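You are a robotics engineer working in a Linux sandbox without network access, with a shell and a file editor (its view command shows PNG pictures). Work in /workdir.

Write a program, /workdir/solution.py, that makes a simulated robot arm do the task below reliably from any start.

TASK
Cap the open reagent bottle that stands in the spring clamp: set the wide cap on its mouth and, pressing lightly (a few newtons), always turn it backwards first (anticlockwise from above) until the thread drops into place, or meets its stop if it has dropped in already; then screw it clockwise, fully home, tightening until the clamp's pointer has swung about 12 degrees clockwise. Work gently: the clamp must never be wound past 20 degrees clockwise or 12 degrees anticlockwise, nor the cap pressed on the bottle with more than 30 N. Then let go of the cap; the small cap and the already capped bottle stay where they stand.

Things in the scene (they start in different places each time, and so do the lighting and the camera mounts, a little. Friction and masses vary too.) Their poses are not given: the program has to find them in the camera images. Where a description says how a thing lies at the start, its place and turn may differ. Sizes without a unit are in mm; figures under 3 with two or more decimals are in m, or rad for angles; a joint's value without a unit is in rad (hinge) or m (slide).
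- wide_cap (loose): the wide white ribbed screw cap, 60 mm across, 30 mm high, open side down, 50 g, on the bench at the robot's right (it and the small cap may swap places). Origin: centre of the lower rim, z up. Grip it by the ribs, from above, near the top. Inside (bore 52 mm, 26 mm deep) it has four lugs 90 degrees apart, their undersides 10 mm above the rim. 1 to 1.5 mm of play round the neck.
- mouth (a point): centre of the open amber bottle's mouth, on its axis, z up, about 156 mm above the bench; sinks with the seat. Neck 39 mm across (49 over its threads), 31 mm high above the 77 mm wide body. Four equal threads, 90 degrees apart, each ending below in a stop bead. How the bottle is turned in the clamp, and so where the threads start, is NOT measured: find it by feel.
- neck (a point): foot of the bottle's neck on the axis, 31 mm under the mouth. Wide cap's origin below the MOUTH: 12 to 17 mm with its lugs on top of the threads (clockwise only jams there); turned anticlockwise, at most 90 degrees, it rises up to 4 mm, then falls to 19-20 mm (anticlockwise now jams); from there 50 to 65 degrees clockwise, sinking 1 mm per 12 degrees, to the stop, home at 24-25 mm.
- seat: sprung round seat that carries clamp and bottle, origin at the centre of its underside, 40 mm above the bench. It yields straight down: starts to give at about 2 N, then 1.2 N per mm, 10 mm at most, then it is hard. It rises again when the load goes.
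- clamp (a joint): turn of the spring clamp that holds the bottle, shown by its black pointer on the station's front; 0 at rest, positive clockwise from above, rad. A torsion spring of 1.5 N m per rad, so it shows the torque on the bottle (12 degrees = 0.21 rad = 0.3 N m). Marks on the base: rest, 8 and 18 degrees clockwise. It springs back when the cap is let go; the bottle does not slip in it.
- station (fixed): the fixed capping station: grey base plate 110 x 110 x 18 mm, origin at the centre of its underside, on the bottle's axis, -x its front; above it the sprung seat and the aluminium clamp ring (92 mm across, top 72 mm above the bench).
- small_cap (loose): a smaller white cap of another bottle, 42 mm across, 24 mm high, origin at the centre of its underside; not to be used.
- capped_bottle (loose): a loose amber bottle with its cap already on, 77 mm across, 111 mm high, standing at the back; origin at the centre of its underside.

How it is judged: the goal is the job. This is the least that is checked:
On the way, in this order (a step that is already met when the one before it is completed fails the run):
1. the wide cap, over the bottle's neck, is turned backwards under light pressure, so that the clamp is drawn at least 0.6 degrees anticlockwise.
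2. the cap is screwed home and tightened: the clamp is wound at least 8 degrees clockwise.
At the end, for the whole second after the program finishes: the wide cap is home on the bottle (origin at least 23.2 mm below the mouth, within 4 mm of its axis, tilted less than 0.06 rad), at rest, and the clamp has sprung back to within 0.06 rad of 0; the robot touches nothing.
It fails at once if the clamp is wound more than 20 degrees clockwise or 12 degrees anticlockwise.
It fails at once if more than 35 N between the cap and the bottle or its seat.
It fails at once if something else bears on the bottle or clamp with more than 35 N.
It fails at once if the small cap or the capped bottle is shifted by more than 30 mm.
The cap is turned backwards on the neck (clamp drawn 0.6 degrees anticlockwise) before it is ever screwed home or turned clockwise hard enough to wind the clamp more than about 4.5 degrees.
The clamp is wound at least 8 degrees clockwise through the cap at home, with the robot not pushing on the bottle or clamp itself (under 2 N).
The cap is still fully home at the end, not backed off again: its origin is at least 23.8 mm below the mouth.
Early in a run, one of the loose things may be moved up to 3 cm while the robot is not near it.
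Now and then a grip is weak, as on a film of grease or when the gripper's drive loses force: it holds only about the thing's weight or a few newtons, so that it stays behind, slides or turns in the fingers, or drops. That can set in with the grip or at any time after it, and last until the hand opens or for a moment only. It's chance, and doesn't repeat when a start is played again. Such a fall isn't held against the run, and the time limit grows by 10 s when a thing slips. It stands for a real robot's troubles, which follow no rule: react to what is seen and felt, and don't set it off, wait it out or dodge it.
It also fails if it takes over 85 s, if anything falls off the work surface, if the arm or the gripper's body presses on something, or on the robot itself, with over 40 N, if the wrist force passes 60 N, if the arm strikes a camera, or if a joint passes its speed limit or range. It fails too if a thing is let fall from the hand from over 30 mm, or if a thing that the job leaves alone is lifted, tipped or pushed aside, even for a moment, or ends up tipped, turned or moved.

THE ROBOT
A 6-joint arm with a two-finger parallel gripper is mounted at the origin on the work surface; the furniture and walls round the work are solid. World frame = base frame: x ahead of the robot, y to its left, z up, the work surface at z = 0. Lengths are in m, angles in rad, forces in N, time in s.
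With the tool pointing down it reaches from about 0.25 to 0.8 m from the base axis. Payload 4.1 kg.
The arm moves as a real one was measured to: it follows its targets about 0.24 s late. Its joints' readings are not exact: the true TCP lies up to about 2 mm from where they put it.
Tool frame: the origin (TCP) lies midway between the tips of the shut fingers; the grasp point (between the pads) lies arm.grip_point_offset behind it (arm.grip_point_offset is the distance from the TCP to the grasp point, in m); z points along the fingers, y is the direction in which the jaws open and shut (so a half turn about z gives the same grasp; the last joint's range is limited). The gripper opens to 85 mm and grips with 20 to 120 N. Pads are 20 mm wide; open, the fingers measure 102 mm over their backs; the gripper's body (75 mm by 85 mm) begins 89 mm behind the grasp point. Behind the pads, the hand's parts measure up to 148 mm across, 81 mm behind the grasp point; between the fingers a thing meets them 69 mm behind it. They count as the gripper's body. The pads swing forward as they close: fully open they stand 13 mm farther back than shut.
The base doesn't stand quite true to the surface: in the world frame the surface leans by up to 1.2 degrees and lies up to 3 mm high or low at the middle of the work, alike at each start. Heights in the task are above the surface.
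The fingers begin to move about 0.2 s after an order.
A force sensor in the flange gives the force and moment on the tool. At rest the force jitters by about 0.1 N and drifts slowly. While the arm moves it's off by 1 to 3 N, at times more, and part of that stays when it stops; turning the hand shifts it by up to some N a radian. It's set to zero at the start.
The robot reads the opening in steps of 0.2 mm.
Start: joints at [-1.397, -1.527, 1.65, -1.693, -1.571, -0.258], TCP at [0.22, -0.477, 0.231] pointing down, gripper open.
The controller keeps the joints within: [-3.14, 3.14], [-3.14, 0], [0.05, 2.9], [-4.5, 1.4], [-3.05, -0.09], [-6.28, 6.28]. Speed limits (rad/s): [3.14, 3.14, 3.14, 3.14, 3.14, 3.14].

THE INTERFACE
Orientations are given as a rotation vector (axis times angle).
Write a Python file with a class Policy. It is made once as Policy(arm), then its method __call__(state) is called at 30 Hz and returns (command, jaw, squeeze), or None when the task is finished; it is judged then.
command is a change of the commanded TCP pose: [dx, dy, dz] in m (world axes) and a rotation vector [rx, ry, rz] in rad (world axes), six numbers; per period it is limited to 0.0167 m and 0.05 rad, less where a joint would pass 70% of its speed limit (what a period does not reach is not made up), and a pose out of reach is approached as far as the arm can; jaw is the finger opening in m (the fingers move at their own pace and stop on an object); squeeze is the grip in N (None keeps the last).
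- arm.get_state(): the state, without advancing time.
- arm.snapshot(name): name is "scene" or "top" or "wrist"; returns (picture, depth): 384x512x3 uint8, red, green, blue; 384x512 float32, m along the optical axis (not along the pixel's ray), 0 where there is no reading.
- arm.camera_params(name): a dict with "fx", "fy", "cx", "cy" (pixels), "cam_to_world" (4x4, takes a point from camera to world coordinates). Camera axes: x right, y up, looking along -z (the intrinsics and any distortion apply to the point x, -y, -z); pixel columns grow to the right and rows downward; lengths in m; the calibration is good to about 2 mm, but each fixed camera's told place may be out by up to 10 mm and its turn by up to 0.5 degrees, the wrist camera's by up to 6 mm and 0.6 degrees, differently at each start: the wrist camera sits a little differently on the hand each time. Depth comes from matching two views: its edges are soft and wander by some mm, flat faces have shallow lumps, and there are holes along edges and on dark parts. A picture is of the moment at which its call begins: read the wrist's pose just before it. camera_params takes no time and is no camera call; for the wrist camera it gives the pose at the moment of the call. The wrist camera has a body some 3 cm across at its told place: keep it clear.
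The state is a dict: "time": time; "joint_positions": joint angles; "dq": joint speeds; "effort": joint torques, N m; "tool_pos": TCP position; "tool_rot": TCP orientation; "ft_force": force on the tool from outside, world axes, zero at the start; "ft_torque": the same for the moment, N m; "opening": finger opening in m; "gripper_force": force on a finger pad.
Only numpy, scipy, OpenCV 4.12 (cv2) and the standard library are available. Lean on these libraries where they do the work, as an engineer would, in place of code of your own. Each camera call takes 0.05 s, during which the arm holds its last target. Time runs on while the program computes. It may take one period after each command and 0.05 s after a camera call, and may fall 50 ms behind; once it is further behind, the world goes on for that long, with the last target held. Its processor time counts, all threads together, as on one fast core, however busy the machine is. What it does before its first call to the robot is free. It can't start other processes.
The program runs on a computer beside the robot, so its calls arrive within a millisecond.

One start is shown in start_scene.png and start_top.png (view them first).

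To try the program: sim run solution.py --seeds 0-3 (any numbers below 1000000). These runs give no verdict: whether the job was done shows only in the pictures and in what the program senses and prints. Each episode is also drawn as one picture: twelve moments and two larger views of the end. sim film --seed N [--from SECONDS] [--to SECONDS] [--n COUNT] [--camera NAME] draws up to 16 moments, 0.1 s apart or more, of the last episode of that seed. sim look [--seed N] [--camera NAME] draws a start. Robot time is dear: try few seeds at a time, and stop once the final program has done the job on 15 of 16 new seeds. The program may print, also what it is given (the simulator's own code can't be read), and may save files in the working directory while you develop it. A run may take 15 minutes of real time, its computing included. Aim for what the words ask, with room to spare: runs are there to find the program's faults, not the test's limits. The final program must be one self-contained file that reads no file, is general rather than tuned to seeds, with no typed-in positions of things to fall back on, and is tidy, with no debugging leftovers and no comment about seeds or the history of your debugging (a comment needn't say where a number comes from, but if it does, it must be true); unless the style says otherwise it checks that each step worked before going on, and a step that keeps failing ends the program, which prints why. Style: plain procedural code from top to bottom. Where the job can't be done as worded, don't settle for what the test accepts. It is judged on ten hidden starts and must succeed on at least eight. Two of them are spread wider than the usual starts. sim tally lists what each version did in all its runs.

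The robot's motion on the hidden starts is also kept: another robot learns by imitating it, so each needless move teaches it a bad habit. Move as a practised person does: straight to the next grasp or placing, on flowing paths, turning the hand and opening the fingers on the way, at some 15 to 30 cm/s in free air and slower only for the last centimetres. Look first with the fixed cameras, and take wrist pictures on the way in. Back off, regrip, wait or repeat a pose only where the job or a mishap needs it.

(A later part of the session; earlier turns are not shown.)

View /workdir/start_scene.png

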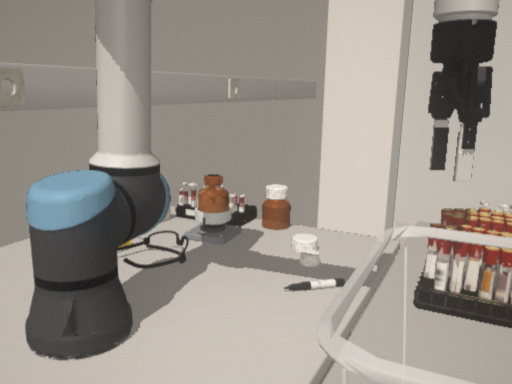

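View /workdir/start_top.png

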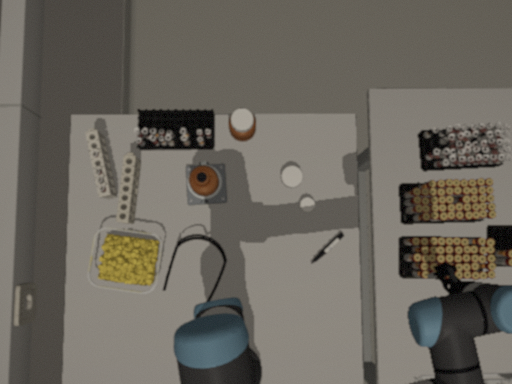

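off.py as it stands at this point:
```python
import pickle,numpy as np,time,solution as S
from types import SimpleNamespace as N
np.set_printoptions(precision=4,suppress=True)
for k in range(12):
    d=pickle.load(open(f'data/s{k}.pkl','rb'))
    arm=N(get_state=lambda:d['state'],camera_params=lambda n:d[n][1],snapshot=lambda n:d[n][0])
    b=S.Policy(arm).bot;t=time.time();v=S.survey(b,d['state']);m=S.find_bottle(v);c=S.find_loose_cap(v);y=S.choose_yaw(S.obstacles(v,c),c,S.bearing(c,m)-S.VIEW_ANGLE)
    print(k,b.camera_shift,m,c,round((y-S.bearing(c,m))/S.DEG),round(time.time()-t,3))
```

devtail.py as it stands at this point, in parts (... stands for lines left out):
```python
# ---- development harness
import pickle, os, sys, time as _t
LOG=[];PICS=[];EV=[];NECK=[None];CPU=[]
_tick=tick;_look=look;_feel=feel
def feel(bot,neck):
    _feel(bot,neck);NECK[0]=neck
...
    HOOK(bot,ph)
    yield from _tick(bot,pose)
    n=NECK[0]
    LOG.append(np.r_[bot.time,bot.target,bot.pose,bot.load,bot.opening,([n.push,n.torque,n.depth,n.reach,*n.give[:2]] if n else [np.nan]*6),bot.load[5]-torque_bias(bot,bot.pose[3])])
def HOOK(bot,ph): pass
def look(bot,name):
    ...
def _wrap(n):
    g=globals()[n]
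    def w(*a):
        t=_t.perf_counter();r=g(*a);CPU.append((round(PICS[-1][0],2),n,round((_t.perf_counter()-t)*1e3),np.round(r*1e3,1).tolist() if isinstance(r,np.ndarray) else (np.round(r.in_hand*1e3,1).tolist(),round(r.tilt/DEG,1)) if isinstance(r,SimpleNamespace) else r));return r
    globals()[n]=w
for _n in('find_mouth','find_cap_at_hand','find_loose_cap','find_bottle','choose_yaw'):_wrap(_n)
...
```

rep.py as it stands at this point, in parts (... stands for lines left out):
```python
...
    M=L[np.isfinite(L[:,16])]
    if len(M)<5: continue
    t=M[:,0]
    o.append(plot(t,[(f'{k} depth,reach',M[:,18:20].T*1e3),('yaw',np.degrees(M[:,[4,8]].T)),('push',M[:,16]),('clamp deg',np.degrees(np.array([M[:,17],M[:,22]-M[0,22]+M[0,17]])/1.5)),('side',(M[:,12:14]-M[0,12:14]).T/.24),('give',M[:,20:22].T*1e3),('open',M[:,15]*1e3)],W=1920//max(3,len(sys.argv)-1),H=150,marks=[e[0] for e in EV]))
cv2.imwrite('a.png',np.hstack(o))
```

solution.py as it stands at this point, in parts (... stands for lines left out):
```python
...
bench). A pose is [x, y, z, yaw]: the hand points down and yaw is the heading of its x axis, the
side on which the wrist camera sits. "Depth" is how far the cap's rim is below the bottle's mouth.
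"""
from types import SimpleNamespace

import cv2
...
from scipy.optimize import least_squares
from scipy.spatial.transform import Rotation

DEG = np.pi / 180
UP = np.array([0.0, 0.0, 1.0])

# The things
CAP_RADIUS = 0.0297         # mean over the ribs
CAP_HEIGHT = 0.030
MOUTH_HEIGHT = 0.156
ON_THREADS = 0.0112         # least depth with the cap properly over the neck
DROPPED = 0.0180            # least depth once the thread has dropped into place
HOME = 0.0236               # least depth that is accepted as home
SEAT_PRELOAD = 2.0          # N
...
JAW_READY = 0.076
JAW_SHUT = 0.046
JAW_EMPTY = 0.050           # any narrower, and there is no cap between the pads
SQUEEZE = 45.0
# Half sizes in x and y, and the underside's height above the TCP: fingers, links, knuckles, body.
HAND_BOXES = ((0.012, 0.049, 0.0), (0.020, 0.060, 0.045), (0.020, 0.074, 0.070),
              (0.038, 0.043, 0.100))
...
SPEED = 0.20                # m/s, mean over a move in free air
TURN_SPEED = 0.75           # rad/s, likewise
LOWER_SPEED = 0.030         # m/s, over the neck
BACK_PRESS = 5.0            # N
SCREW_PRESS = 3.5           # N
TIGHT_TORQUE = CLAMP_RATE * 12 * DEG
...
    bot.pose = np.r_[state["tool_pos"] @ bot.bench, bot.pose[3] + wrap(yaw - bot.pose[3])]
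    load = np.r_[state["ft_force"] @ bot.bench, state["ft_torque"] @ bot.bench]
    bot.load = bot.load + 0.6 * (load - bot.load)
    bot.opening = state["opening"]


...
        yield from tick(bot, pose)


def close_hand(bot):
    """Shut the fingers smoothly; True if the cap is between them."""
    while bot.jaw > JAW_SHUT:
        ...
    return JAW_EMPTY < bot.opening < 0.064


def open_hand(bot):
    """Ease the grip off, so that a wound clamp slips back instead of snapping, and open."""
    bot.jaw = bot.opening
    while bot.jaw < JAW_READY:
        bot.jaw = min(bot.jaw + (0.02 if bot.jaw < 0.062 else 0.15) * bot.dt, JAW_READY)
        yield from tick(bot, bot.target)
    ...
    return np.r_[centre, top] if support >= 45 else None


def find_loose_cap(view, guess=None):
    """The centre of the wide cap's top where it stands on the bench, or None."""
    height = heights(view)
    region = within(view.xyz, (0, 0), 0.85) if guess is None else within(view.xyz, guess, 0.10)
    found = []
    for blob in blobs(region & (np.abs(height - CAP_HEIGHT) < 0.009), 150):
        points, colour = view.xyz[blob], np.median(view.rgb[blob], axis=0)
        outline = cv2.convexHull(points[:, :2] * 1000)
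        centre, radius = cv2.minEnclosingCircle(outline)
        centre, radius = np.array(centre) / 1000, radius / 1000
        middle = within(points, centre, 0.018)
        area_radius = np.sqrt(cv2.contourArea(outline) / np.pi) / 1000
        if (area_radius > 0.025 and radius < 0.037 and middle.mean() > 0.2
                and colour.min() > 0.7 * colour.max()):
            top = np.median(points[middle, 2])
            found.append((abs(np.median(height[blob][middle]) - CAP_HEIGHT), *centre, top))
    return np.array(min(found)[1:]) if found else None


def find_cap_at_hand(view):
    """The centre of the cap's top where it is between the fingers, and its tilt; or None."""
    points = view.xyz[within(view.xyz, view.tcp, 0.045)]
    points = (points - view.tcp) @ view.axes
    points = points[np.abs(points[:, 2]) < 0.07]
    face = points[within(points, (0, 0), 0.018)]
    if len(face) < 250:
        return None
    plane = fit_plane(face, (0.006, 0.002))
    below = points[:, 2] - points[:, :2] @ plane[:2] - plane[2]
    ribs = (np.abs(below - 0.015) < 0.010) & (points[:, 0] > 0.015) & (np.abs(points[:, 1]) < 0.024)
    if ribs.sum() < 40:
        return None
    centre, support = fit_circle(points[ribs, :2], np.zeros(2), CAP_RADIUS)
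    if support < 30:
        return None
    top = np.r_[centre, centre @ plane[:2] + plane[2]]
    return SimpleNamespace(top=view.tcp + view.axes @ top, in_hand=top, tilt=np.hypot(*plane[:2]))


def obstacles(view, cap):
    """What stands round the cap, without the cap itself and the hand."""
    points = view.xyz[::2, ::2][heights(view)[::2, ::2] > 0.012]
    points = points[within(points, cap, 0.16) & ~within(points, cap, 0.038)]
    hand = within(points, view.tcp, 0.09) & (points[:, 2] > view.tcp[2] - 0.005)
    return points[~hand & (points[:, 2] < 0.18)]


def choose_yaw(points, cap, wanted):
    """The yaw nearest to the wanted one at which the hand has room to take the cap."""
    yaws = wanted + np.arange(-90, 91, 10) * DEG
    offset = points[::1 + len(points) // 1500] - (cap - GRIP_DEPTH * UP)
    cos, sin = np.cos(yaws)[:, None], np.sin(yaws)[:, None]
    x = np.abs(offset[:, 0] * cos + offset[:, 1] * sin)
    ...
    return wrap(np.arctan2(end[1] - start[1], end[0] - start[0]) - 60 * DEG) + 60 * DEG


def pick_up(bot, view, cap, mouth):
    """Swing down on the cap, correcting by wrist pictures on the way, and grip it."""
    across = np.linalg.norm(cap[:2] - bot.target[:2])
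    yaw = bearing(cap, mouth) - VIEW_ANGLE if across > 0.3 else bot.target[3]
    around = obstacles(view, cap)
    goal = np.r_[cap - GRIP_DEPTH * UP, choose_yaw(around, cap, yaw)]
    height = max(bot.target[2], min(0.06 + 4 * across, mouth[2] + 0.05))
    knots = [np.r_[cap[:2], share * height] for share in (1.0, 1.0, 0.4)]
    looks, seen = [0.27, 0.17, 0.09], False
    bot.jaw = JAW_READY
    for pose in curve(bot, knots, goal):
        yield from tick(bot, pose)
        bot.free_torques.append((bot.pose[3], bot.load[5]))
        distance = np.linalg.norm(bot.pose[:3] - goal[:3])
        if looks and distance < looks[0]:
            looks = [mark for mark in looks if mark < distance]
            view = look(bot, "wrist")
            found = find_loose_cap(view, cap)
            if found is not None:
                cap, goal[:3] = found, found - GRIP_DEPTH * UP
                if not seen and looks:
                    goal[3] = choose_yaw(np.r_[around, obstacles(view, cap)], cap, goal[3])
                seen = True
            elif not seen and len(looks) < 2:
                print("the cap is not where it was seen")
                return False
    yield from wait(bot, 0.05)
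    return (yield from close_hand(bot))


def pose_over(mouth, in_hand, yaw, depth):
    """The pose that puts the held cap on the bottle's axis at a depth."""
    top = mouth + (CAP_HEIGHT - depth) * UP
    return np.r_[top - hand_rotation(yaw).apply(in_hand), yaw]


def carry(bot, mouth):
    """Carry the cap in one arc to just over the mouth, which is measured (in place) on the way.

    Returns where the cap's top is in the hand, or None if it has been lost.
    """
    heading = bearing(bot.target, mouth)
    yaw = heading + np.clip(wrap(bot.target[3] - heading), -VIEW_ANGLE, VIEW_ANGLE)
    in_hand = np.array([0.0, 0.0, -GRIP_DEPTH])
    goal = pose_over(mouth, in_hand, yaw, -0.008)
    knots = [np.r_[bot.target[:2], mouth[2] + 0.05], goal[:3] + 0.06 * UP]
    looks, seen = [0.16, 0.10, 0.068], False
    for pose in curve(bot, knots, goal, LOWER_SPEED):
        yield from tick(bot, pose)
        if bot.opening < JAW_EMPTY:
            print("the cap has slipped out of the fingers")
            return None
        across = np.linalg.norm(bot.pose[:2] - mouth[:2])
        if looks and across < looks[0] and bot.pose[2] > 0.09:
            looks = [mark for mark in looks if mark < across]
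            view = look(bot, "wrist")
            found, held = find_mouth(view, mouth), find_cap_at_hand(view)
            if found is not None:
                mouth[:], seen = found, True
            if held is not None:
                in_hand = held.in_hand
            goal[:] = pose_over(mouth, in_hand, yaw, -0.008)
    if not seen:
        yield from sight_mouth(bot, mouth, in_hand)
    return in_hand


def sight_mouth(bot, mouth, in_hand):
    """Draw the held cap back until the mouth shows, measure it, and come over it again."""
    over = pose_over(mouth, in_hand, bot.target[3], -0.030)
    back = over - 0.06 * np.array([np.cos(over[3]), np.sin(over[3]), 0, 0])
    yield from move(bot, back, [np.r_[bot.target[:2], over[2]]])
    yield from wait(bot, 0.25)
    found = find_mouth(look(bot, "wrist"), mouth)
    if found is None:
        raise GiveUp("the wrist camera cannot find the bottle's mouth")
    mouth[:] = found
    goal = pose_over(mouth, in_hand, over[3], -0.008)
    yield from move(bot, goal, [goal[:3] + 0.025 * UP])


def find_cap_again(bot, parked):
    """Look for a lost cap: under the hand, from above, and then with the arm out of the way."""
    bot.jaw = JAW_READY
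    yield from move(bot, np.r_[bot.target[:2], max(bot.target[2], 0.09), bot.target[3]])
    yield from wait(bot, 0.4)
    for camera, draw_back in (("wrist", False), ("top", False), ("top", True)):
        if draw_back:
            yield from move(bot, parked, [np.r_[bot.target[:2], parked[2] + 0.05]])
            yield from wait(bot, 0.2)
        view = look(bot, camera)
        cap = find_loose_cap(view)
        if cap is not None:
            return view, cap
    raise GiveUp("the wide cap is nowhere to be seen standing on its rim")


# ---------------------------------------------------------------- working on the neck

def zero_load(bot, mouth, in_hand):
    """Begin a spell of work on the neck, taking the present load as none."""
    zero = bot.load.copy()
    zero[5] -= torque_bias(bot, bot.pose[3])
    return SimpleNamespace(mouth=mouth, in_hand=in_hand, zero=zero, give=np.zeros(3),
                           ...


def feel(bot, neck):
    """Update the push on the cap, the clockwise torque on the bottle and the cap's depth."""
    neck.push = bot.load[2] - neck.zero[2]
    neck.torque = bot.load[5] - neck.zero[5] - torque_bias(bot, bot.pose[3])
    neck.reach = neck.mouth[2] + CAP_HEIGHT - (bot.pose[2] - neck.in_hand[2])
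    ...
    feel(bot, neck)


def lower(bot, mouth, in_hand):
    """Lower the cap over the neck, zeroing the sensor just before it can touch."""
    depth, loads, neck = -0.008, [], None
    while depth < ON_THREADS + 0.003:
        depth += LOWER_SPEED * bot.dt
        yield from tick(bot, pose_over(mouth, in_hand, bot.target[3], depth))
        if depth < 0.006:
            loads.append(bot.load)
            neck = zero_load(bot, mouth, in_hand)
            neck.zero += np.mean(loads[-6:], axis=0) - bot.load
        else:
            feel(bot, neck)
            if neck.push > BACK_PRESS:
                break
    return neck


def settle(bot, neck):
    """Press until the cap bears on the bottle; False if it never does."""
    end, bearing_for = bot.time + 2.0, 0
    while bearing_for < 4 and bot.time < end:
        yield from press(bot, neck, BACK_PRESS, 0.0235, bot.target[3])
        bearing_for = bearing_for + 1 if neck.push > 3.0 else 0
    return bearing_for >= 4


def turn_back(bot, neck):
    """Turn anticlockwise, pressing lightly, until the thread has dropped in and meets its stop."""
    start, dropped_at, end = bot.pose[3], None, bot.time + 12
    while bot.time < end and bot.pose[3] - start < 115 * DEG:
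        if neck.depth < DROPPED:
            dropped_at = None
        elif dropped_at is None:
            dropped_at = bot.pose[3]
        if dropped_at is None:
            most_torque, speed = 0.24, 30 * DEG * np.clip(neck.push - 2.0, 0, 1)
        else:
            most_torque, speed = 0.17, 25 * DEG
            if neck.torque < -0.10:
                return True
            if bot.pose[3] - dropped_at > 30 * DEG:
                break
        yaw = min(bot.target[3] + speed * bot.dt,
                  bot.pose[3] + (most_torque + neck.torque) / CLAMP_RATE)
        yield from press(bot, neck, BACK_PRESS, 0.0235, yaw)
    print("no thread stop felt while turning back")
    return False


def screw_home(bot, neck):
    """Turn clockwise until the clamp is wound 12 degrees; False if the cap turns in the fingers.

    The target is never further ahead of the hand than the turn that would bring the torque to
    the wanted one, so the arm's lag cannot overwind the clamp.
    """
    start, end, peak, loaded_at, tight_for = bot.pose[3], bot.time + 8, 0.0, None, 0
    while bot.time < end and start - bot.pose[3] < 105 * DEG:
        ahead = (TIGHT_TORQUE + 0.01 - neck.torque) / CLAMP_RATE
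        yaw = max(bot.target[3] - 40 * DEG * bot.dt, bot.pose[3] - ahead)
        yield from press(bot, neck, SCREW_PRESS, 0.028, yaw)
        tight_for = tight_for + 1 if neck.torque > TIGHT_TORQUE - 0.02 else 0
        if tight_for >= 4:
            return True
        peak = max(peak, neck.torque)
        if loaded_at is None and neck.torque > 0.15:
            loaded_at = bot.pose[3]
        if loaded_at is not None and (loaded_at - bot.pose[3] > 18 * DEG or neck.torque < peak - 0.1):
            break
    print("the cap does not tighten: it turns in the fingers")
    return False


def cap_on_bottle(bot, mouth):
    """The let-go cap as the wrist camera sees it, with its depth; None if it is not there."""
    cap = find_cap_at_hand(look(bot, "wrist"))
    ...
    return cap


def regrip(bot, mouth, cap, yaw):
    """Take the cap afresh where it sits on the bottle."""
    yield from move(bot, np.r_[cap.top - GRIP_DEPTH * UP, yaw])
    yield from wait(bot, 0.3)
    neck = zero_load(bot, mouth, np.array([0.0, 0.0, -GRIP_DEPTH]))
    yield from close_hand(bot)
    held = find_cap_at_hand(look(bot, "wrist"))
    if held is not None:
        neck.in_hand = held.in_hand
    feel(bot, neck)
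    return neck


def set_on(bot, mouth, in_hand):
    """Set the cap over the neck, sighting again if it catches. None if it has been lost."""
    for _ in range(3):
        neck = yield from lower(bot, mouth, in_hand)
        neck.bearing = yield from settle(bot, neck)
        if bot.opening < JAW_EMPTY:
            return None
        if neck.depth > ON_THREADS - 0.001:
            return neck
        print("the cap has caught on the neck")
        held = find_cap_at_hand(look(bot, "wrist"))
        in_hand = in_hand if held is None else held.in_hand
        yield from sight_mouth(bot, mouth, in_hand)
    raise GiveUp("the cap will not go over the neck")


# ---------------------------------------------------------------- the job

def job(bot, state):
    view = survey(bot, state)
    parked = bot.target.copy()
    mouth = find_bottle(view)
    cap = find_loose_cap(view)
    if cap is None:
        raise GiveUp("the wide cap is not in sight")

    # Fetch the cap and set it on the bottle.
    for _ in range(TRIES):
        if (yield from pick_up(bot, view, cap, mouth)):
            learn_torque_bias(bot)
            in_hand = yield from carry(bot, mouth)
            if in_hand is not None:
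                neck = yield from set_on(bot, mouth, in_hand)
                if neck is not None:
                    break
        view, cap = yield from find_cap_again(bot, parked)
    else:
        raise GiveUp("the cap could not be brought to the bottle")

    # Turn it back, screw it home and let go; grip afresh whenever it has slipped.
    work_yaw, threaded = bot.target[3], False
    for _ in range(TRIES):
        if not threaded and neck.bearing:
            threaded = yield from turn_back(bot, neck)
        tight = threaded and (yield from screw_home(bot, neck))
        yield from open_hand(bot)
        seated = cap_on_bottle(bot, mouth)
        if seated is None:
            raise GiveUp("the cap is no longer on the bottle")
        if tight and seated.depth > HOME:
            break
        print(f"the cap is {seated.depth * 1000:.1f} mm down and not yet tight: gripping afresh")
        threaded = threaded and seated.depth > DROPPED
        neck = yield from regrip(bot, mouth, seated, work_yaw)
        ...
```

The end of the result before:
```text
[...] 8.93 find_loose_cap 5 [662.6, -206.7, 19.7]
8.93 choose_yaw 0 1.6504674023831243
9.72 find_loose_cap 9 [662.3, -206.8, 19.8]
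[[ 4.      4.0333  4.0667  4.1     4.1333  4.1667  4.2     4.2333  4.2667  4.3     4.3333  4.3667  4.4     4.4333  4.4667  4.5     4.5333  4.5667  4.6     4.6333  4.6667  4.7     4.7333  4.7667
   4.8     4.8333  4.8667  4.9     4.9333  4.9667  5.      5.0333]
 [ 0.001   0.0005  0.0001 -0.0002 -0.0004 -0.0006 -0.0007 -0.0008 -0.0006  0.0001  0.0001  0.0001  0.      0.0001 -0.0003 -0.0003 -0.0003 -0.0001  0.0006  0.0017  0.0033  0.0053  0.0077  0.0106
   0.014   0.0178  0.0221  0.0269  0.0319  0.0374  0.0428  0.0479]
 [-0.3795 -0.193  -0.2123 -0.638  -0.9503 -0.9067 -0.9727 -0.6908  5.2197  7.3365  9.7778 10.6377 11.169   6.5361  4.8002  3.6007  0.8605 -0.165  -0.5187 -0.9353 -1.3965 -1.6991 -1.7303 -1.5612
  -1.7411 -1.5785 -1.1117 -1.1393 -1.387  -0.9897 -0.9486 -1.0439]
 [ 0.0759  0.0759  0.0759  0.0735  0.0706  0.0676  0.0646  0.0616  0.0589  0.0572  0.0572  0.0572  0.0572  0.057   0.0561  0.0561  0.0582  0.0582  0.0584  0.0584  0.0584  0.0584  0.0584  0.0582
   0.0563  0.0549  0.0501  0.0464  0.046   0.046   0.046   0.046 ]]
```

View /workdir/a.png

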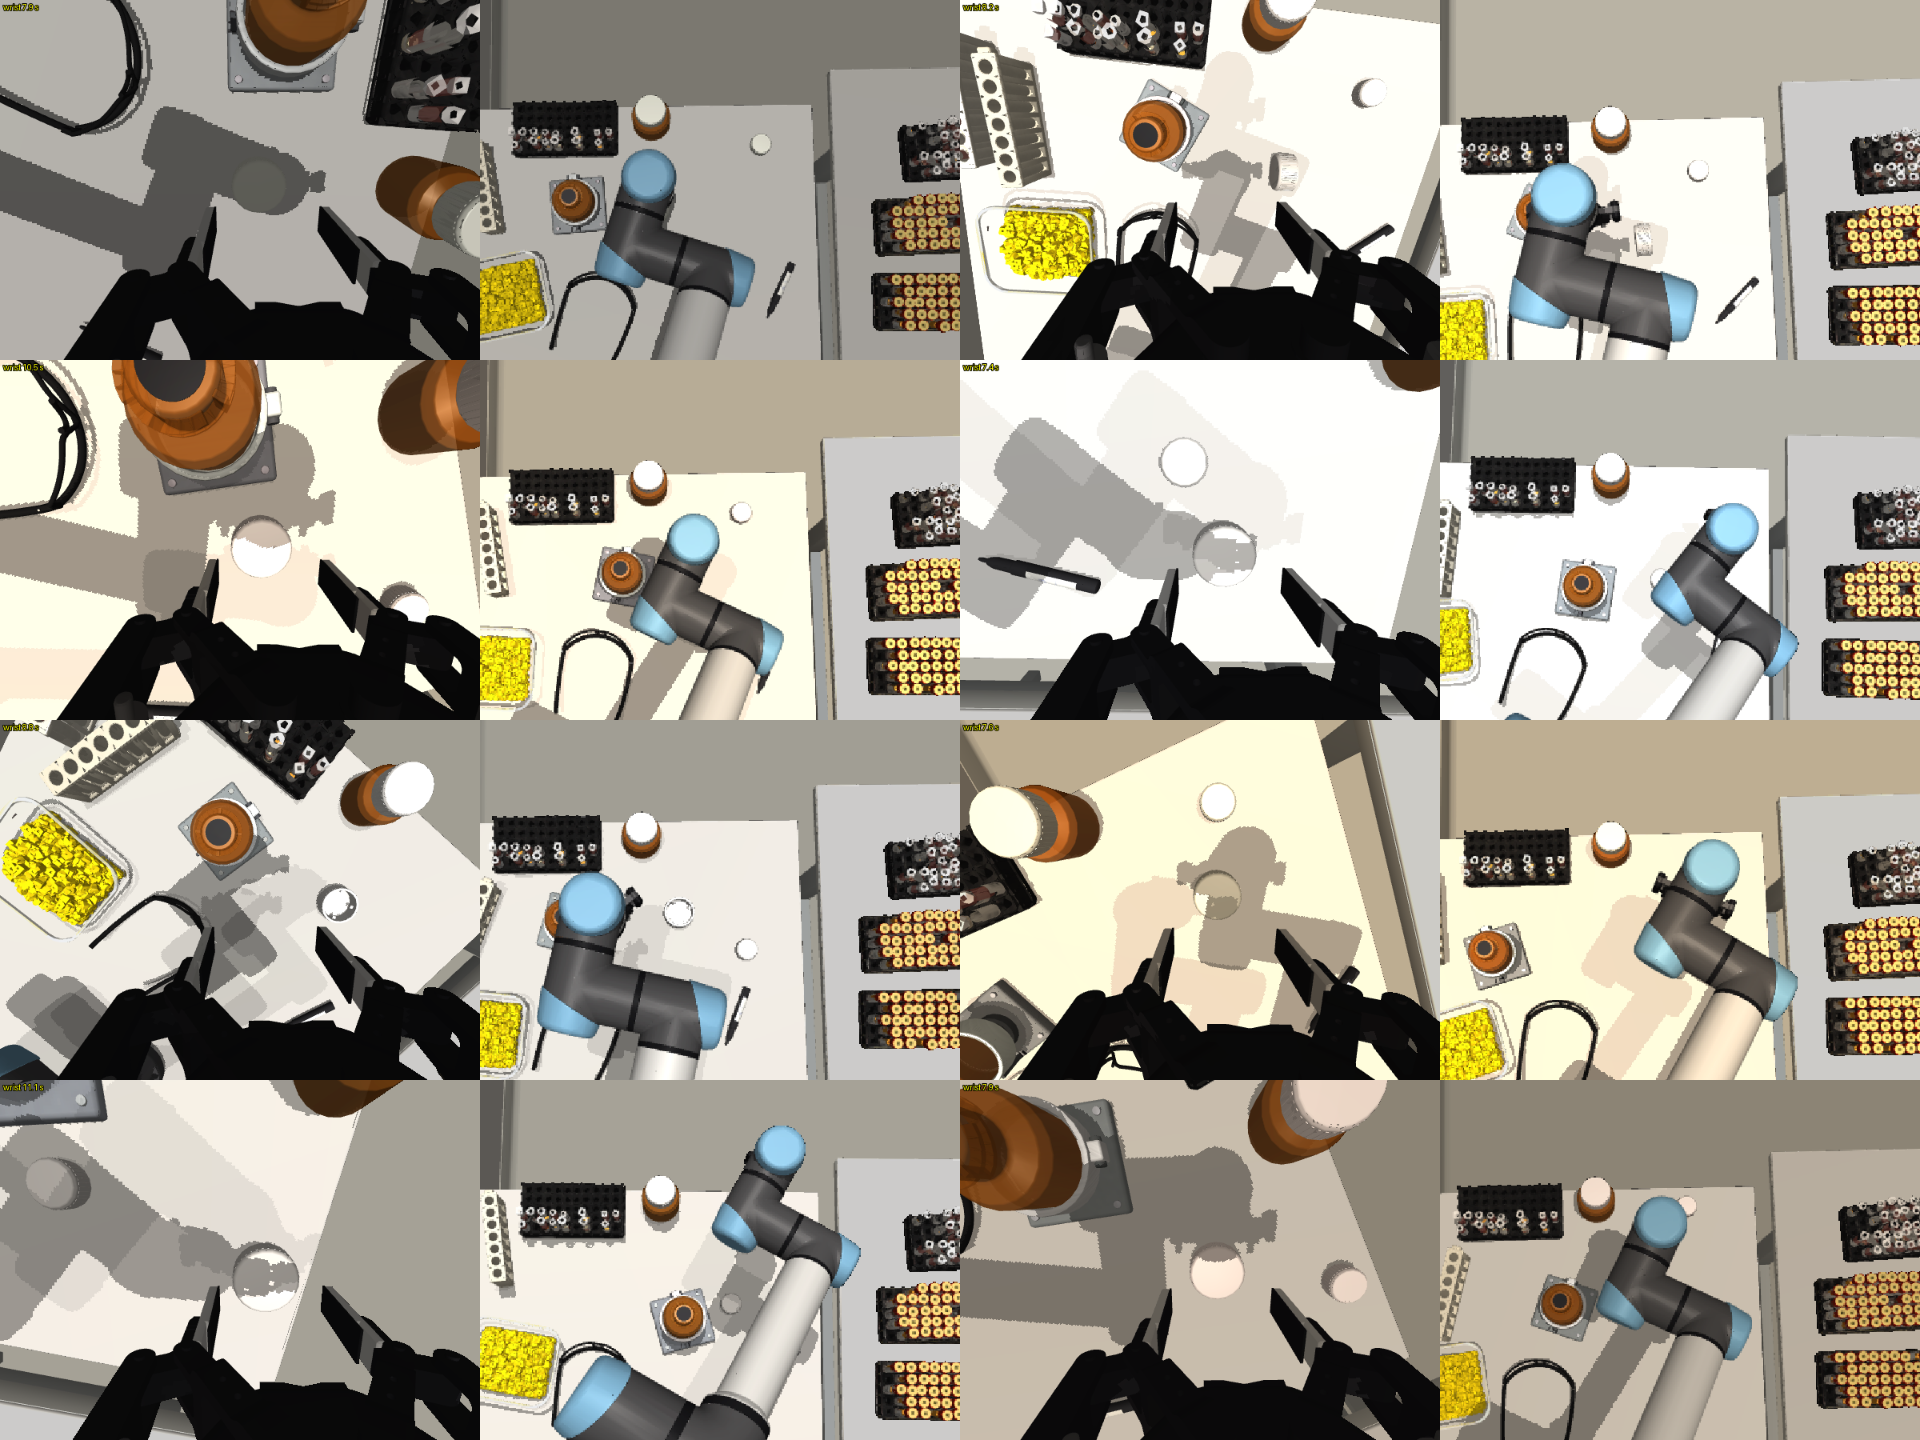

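```bash
cd /workdir; python3 - <<'E'
s=open('solution.py').read()
def rep(a,b):
    global s
    assert s.count(a)==1,a
    s=s.replace(a,b)
def between(a,b,new):
    global s
    i=s.index(a);j=s.index(b,i);s=s[:i]+new+s[j:]
rep("from types import","from itertools import chain, repeat\nfrom types import")
rep("DEG = np.pi / 180\n","cv2.setNumThreads(1)\n\nDEG = np.pi / 180\n")
rep("""ON_THREADS = 0.0112         # least depth with the cap properly over the neck
DROPPED = 0.0180 ""","""ON_THREADS = 0.0105         # least depth with the cap properly over the neck
DROPPED = 0.0185 """)
rep("SQUEEZE = 45.0\n","SQUEEZE = 45.0              # N\nSLACK = 12.0                # N; with less on a pad, the grip has failed\n")
rep("TRIES = 5","TRIES = 7")
rep("""    bot.opening = state["opening"]""","""    bot.opening, bot.pad_force = state["opening"], state["gripper_force"]""")
between("def close_hand","def open_hand",'''def close_hand(bot, rise_speed=0.0):
    """Shut the fingers smoothly; True if they hold the cap.

    The pads swing forward as they bite: rising meanwhile keeps them from pressing on the bench.
    """
    while bot.jaw > 0.063:
        bot.jaw -= 0.12 * bot.dt
        yield from tick(bot, bot.target)
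    end = bot.time + 0.4
    while bot.time < end:
        bot.jaw = bot.jaw - 0.05 * bot.dt if bot.jaw > 0.055 else JAW_SHUT
        yield from tick(bot, bot.target + [0, 0, rise_speed * bot.dt, 0])
    return holding(bot)


def holding(bot):
    return bot.opening > JAW_EMPTY and bot.pad_force > SLACK


''')
rep("""    bot.jaw = bot.opening
    while bot.jaw < JAW_READY:""","""    bot.jaw = bot.opening if holding(bot) else JAW_READY
    while bot.jaw < JAW_READY:""")
between("def find_loose_cap","def choose_yaw",'''def find_loose_cap(view, guess=None):
    """The centre of the wide cap's top where it stands on the bench, or None."""
    height = heights(view)
    region = within(view.xyz, (0, 0), 0.85) if guess is None else within(view.xyz, guess, 0.10)
    for lowest in (0.021, 0.027):       # the second cut parts it from a small cap close beside it
        band = region & (height > lowest) & (height < CAP_HEIGHT + 0.009)
        solid = cv2.morphologyEx(band.astype(np.uint8), cv2.MORPH_CLOSE, np.ones((3, 3)))
        found = []
        for blob in blobs(cv2.morphologyEx(solid, cv2.MORPH_OPEN, np.ones((5, 5))), 150):
            blob &= band
            points, colour = view.xyz[blob], np.median(view.rgb[blob], axis=0)
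            outline = cv2.convexHull(points[:, :2] * 1000)
            centre, radius = cv2.minEnclosingCircle(outline)
            centre, area_radius = np.array(centre) / 1000, np.sqrt(cv2.contourArea(outline) / np.pi)
            middle = within(points, centre, 0.018)
            if (area_radius > 24 and radius < min(37, 1.25 * area_radius) and middle.mean() > 0.2
                    and colour.min() > 0.7 * colour.max()):
                misfit = abs(np.median(height[blob][middle]) - CAP_HEIGHT)
                found.append((misfit, *centre, np.median(points[middle, 2])))
        if found:
            return np.array(min(found)[1:])
    return None


def find_cap_at_hand(view):
    """The centre of the cap's top, in the tool frame, if it is between or just under the pads."""
    near = within(view.xyz, view.tcp, 0.05)
    points = (view.xyz[near][~is_amber(view.rgb[near])] - view.tcp) @ view.axes
    points = points[np.abs(points[:, 2]) < 0.065]
    face = points[within(points, (0, 0), 0.018)]
    if len(face) < 400:
        return None
    plane = fit_plane(face, (0.006, 0.002))
    below = points[:, 2] - points[:, :2] @ plane[:2] - plane[2]
    ribs = (np.abs(below - 0.015) < 0.010) & (points[:, 0] > 0.015) & (np.abs(points[:, 1]) < 0.024)
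    if ribs.sum() < 40:
        return None
    centre, support = fit_circle(points[ribs, :2], np.zeros(2), CAP_RADIUS)
    return np.r_[centre, centre @ plane[:2] + plane[2]] if support >= 30 else None


def obstacles(view, cap):
    """What stands round the cap, without the cap, the hand and their blurred edges."""
    raised = heights(view) > 0.012
    hand = within(view.xyz, view.tcp, 0.085) & (view.xyz[..., 2] > view.tcp[2] - 0.005)
    own = (hand | (raised & within(view.xyz, cap, 0.034))).astype(np.uint8)
    points = view.xyz[raised & (cv2.dilate(own, np.ones((7, 7))) == 0)]
    return points[within(points, cap, 0.16) & (points[:, 2] < 0.18)]


''')
between("def pick_up","def pose_over",'''def pick_up(bot, view, cap, mouth):
    """Swing down on the cap, correcting by wrist pictures on the way; True if it is gripped."""
    across = np.linalg.norm(cap[:2] - bot.target[:2])
    goal = np.r_[cap - GRIP_DEPTH * UP, bot.target[3]]
    around, knots, looks = obstacles(view, cap), [], []
    if across > 0.025:
        goal[3] = choose_yaw(around, cap, bearing(cap, mouth) - VIEW_ANGLE)
        height = max(bot.target[2], min(cap[2] + 2 * across, mouth[2] + 0.05))
        knots = [np.r_[cap[:2], goal[2] + share * (height - goal[2])] for share in (1, 1, 0.4)]
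        looks = [0.27, 0.17, 0.10, 0.06]
    bot.jaw, seen = JAW_READY, not looks
    for pose in chain(curve(bot, knots, goal), repeat(goal, 45)):
        # The fingertips stay above the cap for as long as they are not in line with it.
        out_of_line = np.linalg.norm(bot.pose[:2] - goal[:2])
        lowest = goal[2] + np.clip(6 * (out_of_line - 0.005), 0, GRIP_DEPTH + 0.015)
        yield from tick(bot, np.r_[pose[:2], max(pose[2], lowest), pose[3]])
        bot.free_torques.append((bot.pose[3], bot.load[5]))
        distance = np.linalg.norm(bot.pose[:3] - goal[:3])
        if distance < 0.006 and np.linalg.norm(bot.target - goal) < 0.001:
            return (yield from close_hand(bot, rise_speed=0.010))
        if looks and distance < looks[0]:
            looks = [mark for mark in looks if mark < distance]
            view = look(bot, "wrist")
            found = find_loose_cap(view, cap)
            if found is not None:
                cap, goal[:3], seen = found, found - GRIP_DEPTH * UP, True
                if distance > 0.12:
                    goal[3] = choose_yaw(np.r_[around, obstacles(view, cap)], cap, goal[3])
            elif not seen and distance < 0.12:
                break
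    return False


''')
between("def carry","def sight_mouth",'''def carry(bot, mouth):
    """Carry the cap in one arc to just over the mouth, which is measured (in place) on the way.

    Returns where the cap's top is in the hand, or None if the grip has failed.
    """
    start, heading = bot.target.copy(), bearing(bot.target, mouth)
    yaw = start[3]
    if not within(start, mouth, 0.04):
        yaw += np.clip(wrap(yaw - heading), -VIEW_ANGLE, VIEW_ANGLE) - wrap(yaw - heading)
    in_hand = np.array([0.0, 0.0, -GRIP_DEPTH])
    goal = pose_over(mouth, in_hand, yaw, -HOVER)
    knots = [np.r_[start[:2], mouth[2] + 0.05], goal[:3] + 0.06 * UP]
    looks, seen = [0.15, 0.095, 0.066], False
    for pose in curve(bot, knots, goal, LOWER_SPEED):
        yield from tick(bot, pose)
        # A slack grip is given up only while the cap has barely left the bench.
        if bot.opening < JAW_EMPTY or (not holding(bot) and pose[2] - start[2] < 0.012):
            return None
        across = np.linalg.norm(bot.pose[:2] - mouth[:2])
        if looks and across < looks[0] and bot.pose[2] > 0.09:
            looks = [mark for mark in looks if mark < across]
            view = look(bot, "wrist")
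            found, held = find_mouth(view, mouth), find_cap_at_hand(view)
            if found is not None:
                mouth[:], seen = found, True
            if held is not None:
                in_hand = held
            elif not holding(bot):
                return None
            goal[:] = pose_over(mouth, in_hand, yaw, -HOVER)
    if not seen:
        yield from sight_mouth(bot, mouth, in_hand)
    return in_hand


''')
rep("goal = pose_over(mouth, in_hand, over[3], -0.008)","goal = pose_over(mouth, in_hand, over[3], -HOVER)")
rep("BACK_PRESS = ","HOVER = 0.008               # m, rim above the mouth where that slow part begins\nBACK_PRESS = ")
between("def find_cap_again","# ---------------------------------------------------------------- working",'''def find_cap_again(bot, parked):
    """Find the cap after letting go or losing it: at the hand, on the bench round it, from above,
    and last with the arm out of the way. Returns the view and the centre of the cap's top."""
    view = look(bot, "wrist")
    cap = find_cap_at_hand(view)
    if cap is not None:
        return view, view.tcp + view.axes @ cap
    yield from move(bot, np.r_[bot.target[:2], max(bot.target[2], 0.07), bot.target[3]])
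    yield from wait(bot, 0.3)
    for camera, draw_back in (("wrist", False), ("top", False), ("top", True), ("scene", False)):
        if draw_back:
            yield from move(bot, parked, [np.r_[bot.target[:2], parked[2] + 0.05]] * 2)
            yield from wait(bot, 0.2)
        view = look(bot, camera)
        cap = find_loose_cap(view)
        if cap is not None:
            return view, cap
    raise GiveUp("the wide cap is nowhere to be seen standing on its rim")


''')
between("def zero_load","def feel",'''def begin_on_neck(bot, mouth, in_hand, zero):
    """The record of a spell of work on the neck; zero is the sensor's reading with no load."""
    zero = zero - np.r_[np.zeros(5), torque_bias(bot, bot.pose[3])]
    neck = SimpleNamespace(mouth=mouth, in_hand=in_hand, zero=zero, give=np.zeros(3))
    feel(bot, neck)
    neck.slid = max(0.025, neck.depth + 0.005)      # a reach that only a sliding cap allows
    return neck


''')
rep('''    """Update the push on the cap, the clockwise torque on the bottle and the cap's depth."""
''','''    """Update the push, the clockwise torque on the bottle, and the cap's depth: its reach below
    where the mouth stands unloaded, less the sinking of the seat."""
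''')
between("def lower(","def screw_home",'''def lower(bot, mouth, in_hand):
    """Lower the cap over the neck, zeroing the sensor just before it can touch."""
    depth, loads = -HOVER, []
    while depth < ON_THREADS + 0.004:
        depth += LOWER_SPEED * bot.dt
        yield from tick(bot, pose_over(mouth, in_hand, bot.target[3], depth))
        if depth < 0.005:
            loads = loads[-5:] + [bot.load]
        elif bot.load[2] - np.mean(loads, axis=0)[2] > BACK_PRESS:
            break
    return begin_on_neck(bot, mouth, in_hand, np.mean(loads, axis=0))


def settle(bot, neck):
    """Press until the cap bears on the bottle; False if it slides in the fingers instead."""
    end, borne_for = bot.time + 2.5, 0
    while bot.time < end and neck.reach < neck.slid and holding(bot):
        yield from press(bot, neck, BACK_PRESS, neck.slid + 0.001, bot.target[3])
        borne_for = borne_for + 1 if neck.push > 3.0 else 0
        if borne_for >= 4:
            return True
    return False


def set_on(bot, mouth, in_hand):
    """Set the cap over the neck, sighting afresh if it catches. None if the grip has failed."""
    for miss in ([0, 0, 0], [0, 0, 0], [1, 0, 0], [-0.5, 0.9, 0], [-0.5, -0.9, 0]):
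        neck = yield from lower(bot, mouth + 0.0015 * np.array(miss), in_hand)
        if not (yield from settle(bot, neck)):
            return None
        if neck.depth < ON_THREADS:
            held = find_cap_at_hand(look(bot, "wrist"))
            in_hand = neck.in_hand = in_hand if held is None else held
            feel(bot, neck)
        if neck.depth >= ON_THREADS:
            return neck
        print("the cap has caught on the neck: sighting the mouth again")
        yield from sight_mouth(bot, mouth, in_hand)
    raise GiveUp("the cap will not go over the neck")


def turn_back(bot, neck):
    """Turn anticlockwise, pressing lightly, until the thread has dropped in and meets its stop.

    The turn pauses while the hand follows a drop, and its target is never further ahead than
    the clamp may be wound. False if the cap slides or turns in the fingers.
    """
    start, end = bot.pose[3], bot.time + 9
    while (bot.time < end and bot.pose[3] - start < 115 * DEG and neck.reach < neck.slid
           and holding(bot)):
        if neck.depth > DROPPED:
            stop_torque, speed = 0.11, 25 * DEG
        else:
            stop_torque, speed = 0.17, 30 * DEG * np.clip(neck.push - SEAT_PRELOAD, 0, 1)
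        if -neck.torque > stop_torque:
            return True
        ahead = (stop_torque + 0.06 + neck.torque) / CLAMP_RATE
        yaw = min(bot.target[3] + speed * bot.dt, bot.pose[3] + ahead)
        yield from press(bot, neck, BACK_PRESS, neck.slid + 0.001, yaw)
    return False


''')
rep("while bot.time < end and start - bot.pose[3] < 105 * DEG:","while bot.time < end and start - bot.pose[3] < 100 * DEG and holding(bot):")
rep("""        if loaded_at is not None and (loaded_at - bot.pose[3] > 18 * DEG or neck.torque < peak - 0.1):
            break
    print("the cap does not tighten: it turns in the fingers")
""","""        if peak > 0.15 and (loaded_at - bot.pose[3] > 18 * DEG or neck.torque < peak - 0.1):
            break
""")
between("def cap_on_bottle","class Policy",'''def regrip(bot, mouth, cap, yaw):
    """Take the cap afresh where it sits on the neck. None if the grip fails."""
    yield from move(bot, np.r_[cap - GRIP_DEPTH * UP, yaw])
    yield from wait(bot, 0.25)
    zero = bot.load
    if not (yield from close_hand(bot)):
        return None
    held = find_cap_at_hand(look(bot, "wrist"))
    neck = begin_on_neck(bot, mouth, -GRIP_DEPTH * UP if held is None else held, zero)
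    return neck if (yield from settle(bot, neck)) else None


# ---------------------------------------------------------------- the job

def job(bot, state):
    view = survey(bot, state)
    parked = bot.target.copy()
    mouth = find_bottle(view)
    cap = find_loose_cap(view)
    if cap is None:
        cap = find_loose_cap(look(bot, "scene"))
    if cap is None:
        raise GiveUp("the wide cap is not in sight")

    # One pass does the job; after a slip the next pass takes up from wherever the cap then is.
    on_neck = threaded = False
    work_yaw = None
    for _ in range(TRIES):
        neck = None
        if on_neck:
            step = "gripping the cap on the neck"
            neck = yield from regrip(bot, mouth, cap, work_yaw)
        else:
            step = "picking up the cap"
            if (yield from pick_up(bot, view, cap, mouth)):
                step = "bringing the cap to the bottle"
                learn_torque_bias(bot)
                in_hand = yield from carry(bot, mouth)
                if in_hand is not None:
                    neck = yield from set_on(bot, mouth, in_hand)
            work_yaw = bot.target[3]

        if neck is not None and not threaded:
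            step = "turning the cap back"
            threaded = yield from turn_back(bot, neck)
        tight = False
        if neck is not None and threaded:
            step = "screwing the cap home"
            tight = yield from screw_home(bot, neck)

        yield from open_hand(bot)
        view, cap = yield from find_cap_again(bot, parked)
        depth = mouth[2] + CAP_HEIGHT - cap[2]
        on_neck = within(cap, mouth, 0.005) and ON_THREADS < depth < CAP_HEIGHT
        threaded = threaded and on_neck and depth > DROPPED
        if tight and threaded and depth > HOME:
            yield from move(bot, bot.target + [0, 0, 0.06, 0])
            print(f"done: the cap is {depth * 1000:.1f} mm down and was tightened to "
                  f"{neck.torque / CLAMP_RATE / DEG:.1f} degrees")
            return
        print(f"{step} did not work: taking the cap afresh")
    raise GiveUp(f"{step} keeps failing")


''')
open('solution.py','w').write(s)
d=open('devtail.py').read()
d=d.replace("bot.load[5]-torque_bias(bot,bot.pose[3])])","bot.load[5]-torque_bias(bot,bot.pose[3]),bot.pad_force])").replace("_look=look;","_look=look;")
d=d.replace("else (np.round(r.in_hand*1e3,1).tolist(),round(r.tilt/DEG,1)) if isinstance(r,SimpleNamespace) else r","else r")
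open('devtail.py','w').write(d)
E
sed -i "s/('open',M\[:,15\]\*1e3)/('open,pad',np.array([M[:,15]*1e3,M[:,23]]))/" rep.py
cat >> off.py <<'E'
    print('    scene',S.find_loose_cap(S.look(b,'scene')))
E
python3 off.py; cat solution.py devtail.py > dev.py;  sim run dev.py --seeds 1-4 | grep -v "drawn\|printed"; python3 rep.py 11 12 13 14
```

View /workdir/a.png

```text
0 [ 0.0028 -0.0023  0.0015] [0.4284 0.0534 0.1526] [ 0.4341 -0.0984  0.0242] -50 0.076
    scene None
1 [-0.0005 -0.0006  0.0023] [0.5023 0.1262 0.1478] [ 0.4481 -0.1133  0.0234] -50 0.067
    scene [ 0.4508 -0.1043  0.0196]
2 [ 0.004  -0.0014  0.    ] [0.4281 0.1097 0.1518] [ 0.6155 -0.2642  0.0252] -50 0.066
    scene None
3 [0.002  0.0034 0.0012] [0.4247 0.0857 0.1443] [ 0.5194 -0.1723  0.0161] -50 0.06
    scene None
4 [-0.0017 -0.0006 -0.0032] [0.5012 0.1113 0.1438] [ 0.4425 -0.1414  0.0178] -50 0.06
    scene [ 0.4439 -0.1454  0.024 ]
5 [-0.0043 -0.002  -0.0013] [0.4866 0.0338 0.1444] [ 0.4942 -0.0865  0.0174] -40 0.058
    scene None
6 [-0.     -0.0024  0.0035] [0.443  0.0214 0.1536] [ 0.5159 -0.2526  0.0298] -50 0.069
    scene [ 0.2163 -0.518   0.0375]
7 [-0.0001  0.0009  0.0022] [0.4979 0.1144 0.1433] [ 0.6147 -0.1202  0.0159] -50 0.062
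    scene None
8 [0.0015 0.0014 0.0017] [0.4572 0.1946 0.1576] [ 0.4924 -0.2533  0.0277] -50 0.053
    scene [ 0.5007 -0.2564  0.0265]
9 [ 0.003   0.0031 -0.0023] [0.4585 0.0583 0.1469] [ 0.5498 -0.1448  0.0192] -50 0.059
    scene [ 0.5552 -0.1509  0.027 ]
10 [-0.0004 -0.0031  0.0017] [ 0.444  -0.0609  0.1473] [ 0.6526 -0.212   0.0205] -70 0.059
    scene None
11 [ 0.0046 -0.0024 -0.0013] [0.4336 0.0698 0.1467] [ 0.5548 -0.2898  0.019 ] -50 0.06
    scene None
seed 1: ran (15.08 s)
  peaks (forces smoothed over 0.04 s; joint_speed as a share of its limit): {'wrist_N': 9.18, 'joint_speed': 0.24}
    done: the cap is 25.0 mm down and was tightened to 12.3 degrees
    log 11
seed 2: ran (13.72 s)
  peaks (forces smoothed over 0.04 s; joint_speed as a share of its limit): {'wrist_N': 6.76, 'joint_speed': 0.25}
    done: the cap is 24.9 mm down and was tightened to 11.7 degrees
    log 12
seed 3: ran (16.4 s)
  peaks (forces smoothed over 0.04 s; joint_speed as a share of its limit): {'wrist_N': 12.88, 'joint_speed': 0.22}
    bringing the cap to the bottle did not work: taking the cap afresh
    done: the cap is 24.9 mm down and was tightened to 11.8 degrees
    log 14
seed 4: ran (15.72 s)
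  peaks (forces smoothed over 0.04 s; joint_speed as a share of its limit): {'wrist_N': 13.51, 'joint_speed': 0.22}
    done: the cap is 25.0 mm down and was tightened to 12.1 degrees
    log 13
4 run
== 11 0.0:pick_up 3.5:pick_up/close_hand 4.0:carry 6.1:set_on/lower 6.9:set_on/settle 7.5:turn_back 10.0:screw_home 12.6:open_hand 13.2:move
   -0.03 find_bottle 10 [422.79998779296875, 86.0999984741211, 144.1999969482422]
   -0.03 find_loose_cap 11 [521.4, -171.4, 15.8]
   -0.03 choose_yaw 0 1.0638813293492264
   1.78 find_loose_cap 13 [524.2, -184.6, 21.4]
   1.78 choose_yaw 1 1.0638813293492264
   2.27 find_loose_cap 7 [525.5, -186.6, 21.9]
   2.27 choose_yaw 1 1.0638813293492264
   2.58 find_loose_cap 7 [549.1, -196.8, 22.0]
   2.83 find_loose_cap 7 [550.1, -197.2, 22.1]
   5.48 find_mouth 28 [429.3, 72.3, 146.8]
   5.48 find_cap_at_hand 18 [0.3, 0.2, -19.4]
   5.67 find_mouth 11 [429.7, 72.3, 146.8]
   5.67 find_cap_at_hand 12 [0.4, -0.0, -19.4]
   5.78 find_mouth 11 [429.9, 72.4, 146.8]
   5.78 find_cap_at_hand 9 [0.3, -0.1, -19.4]
   13.17 find_cap_at_hand 10 [1.1, 0.2, -20.2]
== 12 0.0:pick_up 3.3:pick_up/close_hand 3.8:carry 6.4:set_on/lower 7.2:set_on/settle 8.0:turn_back 8.6:screw_home 11.2:open_hand 11.8:move
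   -0.03 find_bottle 8 [425.70001220703125, 108.4000015258789, 151.89999389648438]
   -0.03 find_loose_cap 20 [614.4, -263.0, 25.0]
   -0.03 choose_yaw 1 1.168087348233497
   1.82 find_loose_cap 5 [620.2, -260.6, 21.2]
   1.82 choose_yaw 1 1.168087348233497
   2.33 find_loose_cap 10 [620.7, -260.7, 21.6]
   2.33 choose_yaw 1 1.168087348233497
   2.65 find_loose_cap 7 [620.5, -260.3, 21.6]
   2.83 find_loose_cap 7 [621.0, -260.1, 21.5]
   5.72 find_mouth 17 [418.4, 107.3, 145.1]
   5.72 find_cap_at_hand 12 [0.8, 0.0, -19.3]
   5.97 find_mouth 17 [418.6, 107.3, 145.3]
   5.97 find_cap_at_hand 11 [0.8, 0.3, -19.2]
   6.08 find_mouth 17 [418.7, 107.1, 145.3]
   6.08 find_cap_at_hand 10 [0.9, 0.1, -19.3]
   11.8 find_cap_at_hand 16 [1.1, 0.3, -20.0]
== 13 0.0:pick_up 3.1:pick_up/close_hand 3.6:carry 5.6:set_on/lower 6.3:set_on/settle 6.7:turn_back 10.7:screw_home 13.3:open_hand 13.8:move
   -0.03 find_bottle 9 [500.3999938964844, 111.80000305175781, 143.5]
   -0.03 find_loose_cap 18 [443.3, -143.3, 18.8]
   -0.03 choose_yaw 1 0.47761685729854764
   1.68 find_loose_cap 7 [448.7, -146.5, 23.6]
   1.68 choose_yaw 1 0.47761685729854764
   2.17 find_loose_cap 8 [449.9, -147.7, 23.6]
   2.17 choose_yaw 1 0.47761685729854764
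   2.45 find_loose_cap 8 [450.2, -147.2, 23.5]
   2.67 find_loose_cap 6 [451.1, -149.0, 23.4]
   4.95 find_mouth 10 [506.4, 108.1, 149.4]
   4.95 find_cap_at_hand 10 [0.7, 0.1, -19.1]
   5.17 find_mouth 16 [507.0, 108.0, 149.7]
   5.17 find_cap_at_hand 15 [1.0, 0.1, -19.2]
   5.28 find_mouth 11 [507.3, 107.9, 149.8]
   5.28 find_cap_at_hand 11 [0.7, -0.0, -19.2]
   13.8 find_cap_at_hand 14 [1.6, 0.3, -20.2]
== 14 0.0:pick_up 3.2:pick_up/close_hand 3.8:carry 3.9:open_hand 4.1:pick_up 4.3:pick_up/close_hand 4.9:carry 6.7:set_on/lower 7.5:set_on/settle 8.2:turn_back 11.2:screw_home 13.9:open_hand 14.5:move
   -0.03 find_bottle 10 [501.79998779296875, 126.19999694824219, 147.6999969482422]
   -0.03 find_loose_cap 18 [449.3, -112.8, 20.9]
   -0.03 choose_yaw 0 0.48217686776746416
   1.75 find_loose_cap 7 [445.2, -104.8, 21.0]
   1.75 choose_yaw 0 0.48217686776746416
   2.27 find_loose_cap 7 [467.5, -114.4, 20.5]
   2.27 choose_yaw 0 0.48217686776746416
   2.58 find_loose_cap 12 [468.1, -115.4, 20.8]
   2.77 find_loose_cap 9 [467.3, -114.6, 21.0]
   4.12 find_cap_at_hand 12 [1.8, -0.2, -15.1]
   6.1 find_mouth 13 [501.0, 133.2, 148.4]
   6.1 find_cap_at_hand 10 [0.3, -0.4, -19.2]
   6.38 find_mouth 13 [501.4, 132.9, 148.5]
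   6.38 find_cap_at_hand 11 [0.3, -0.5, -19.2]
   6.47 find_mouth 11 [501.5, 132.8, 148.4]
   6.47 find_cap_at_hand 11 [0.4, -0.3, -19.1]
   14.48 find_cap_at_hand 12 [1.2, -0.3, -20.3]
```

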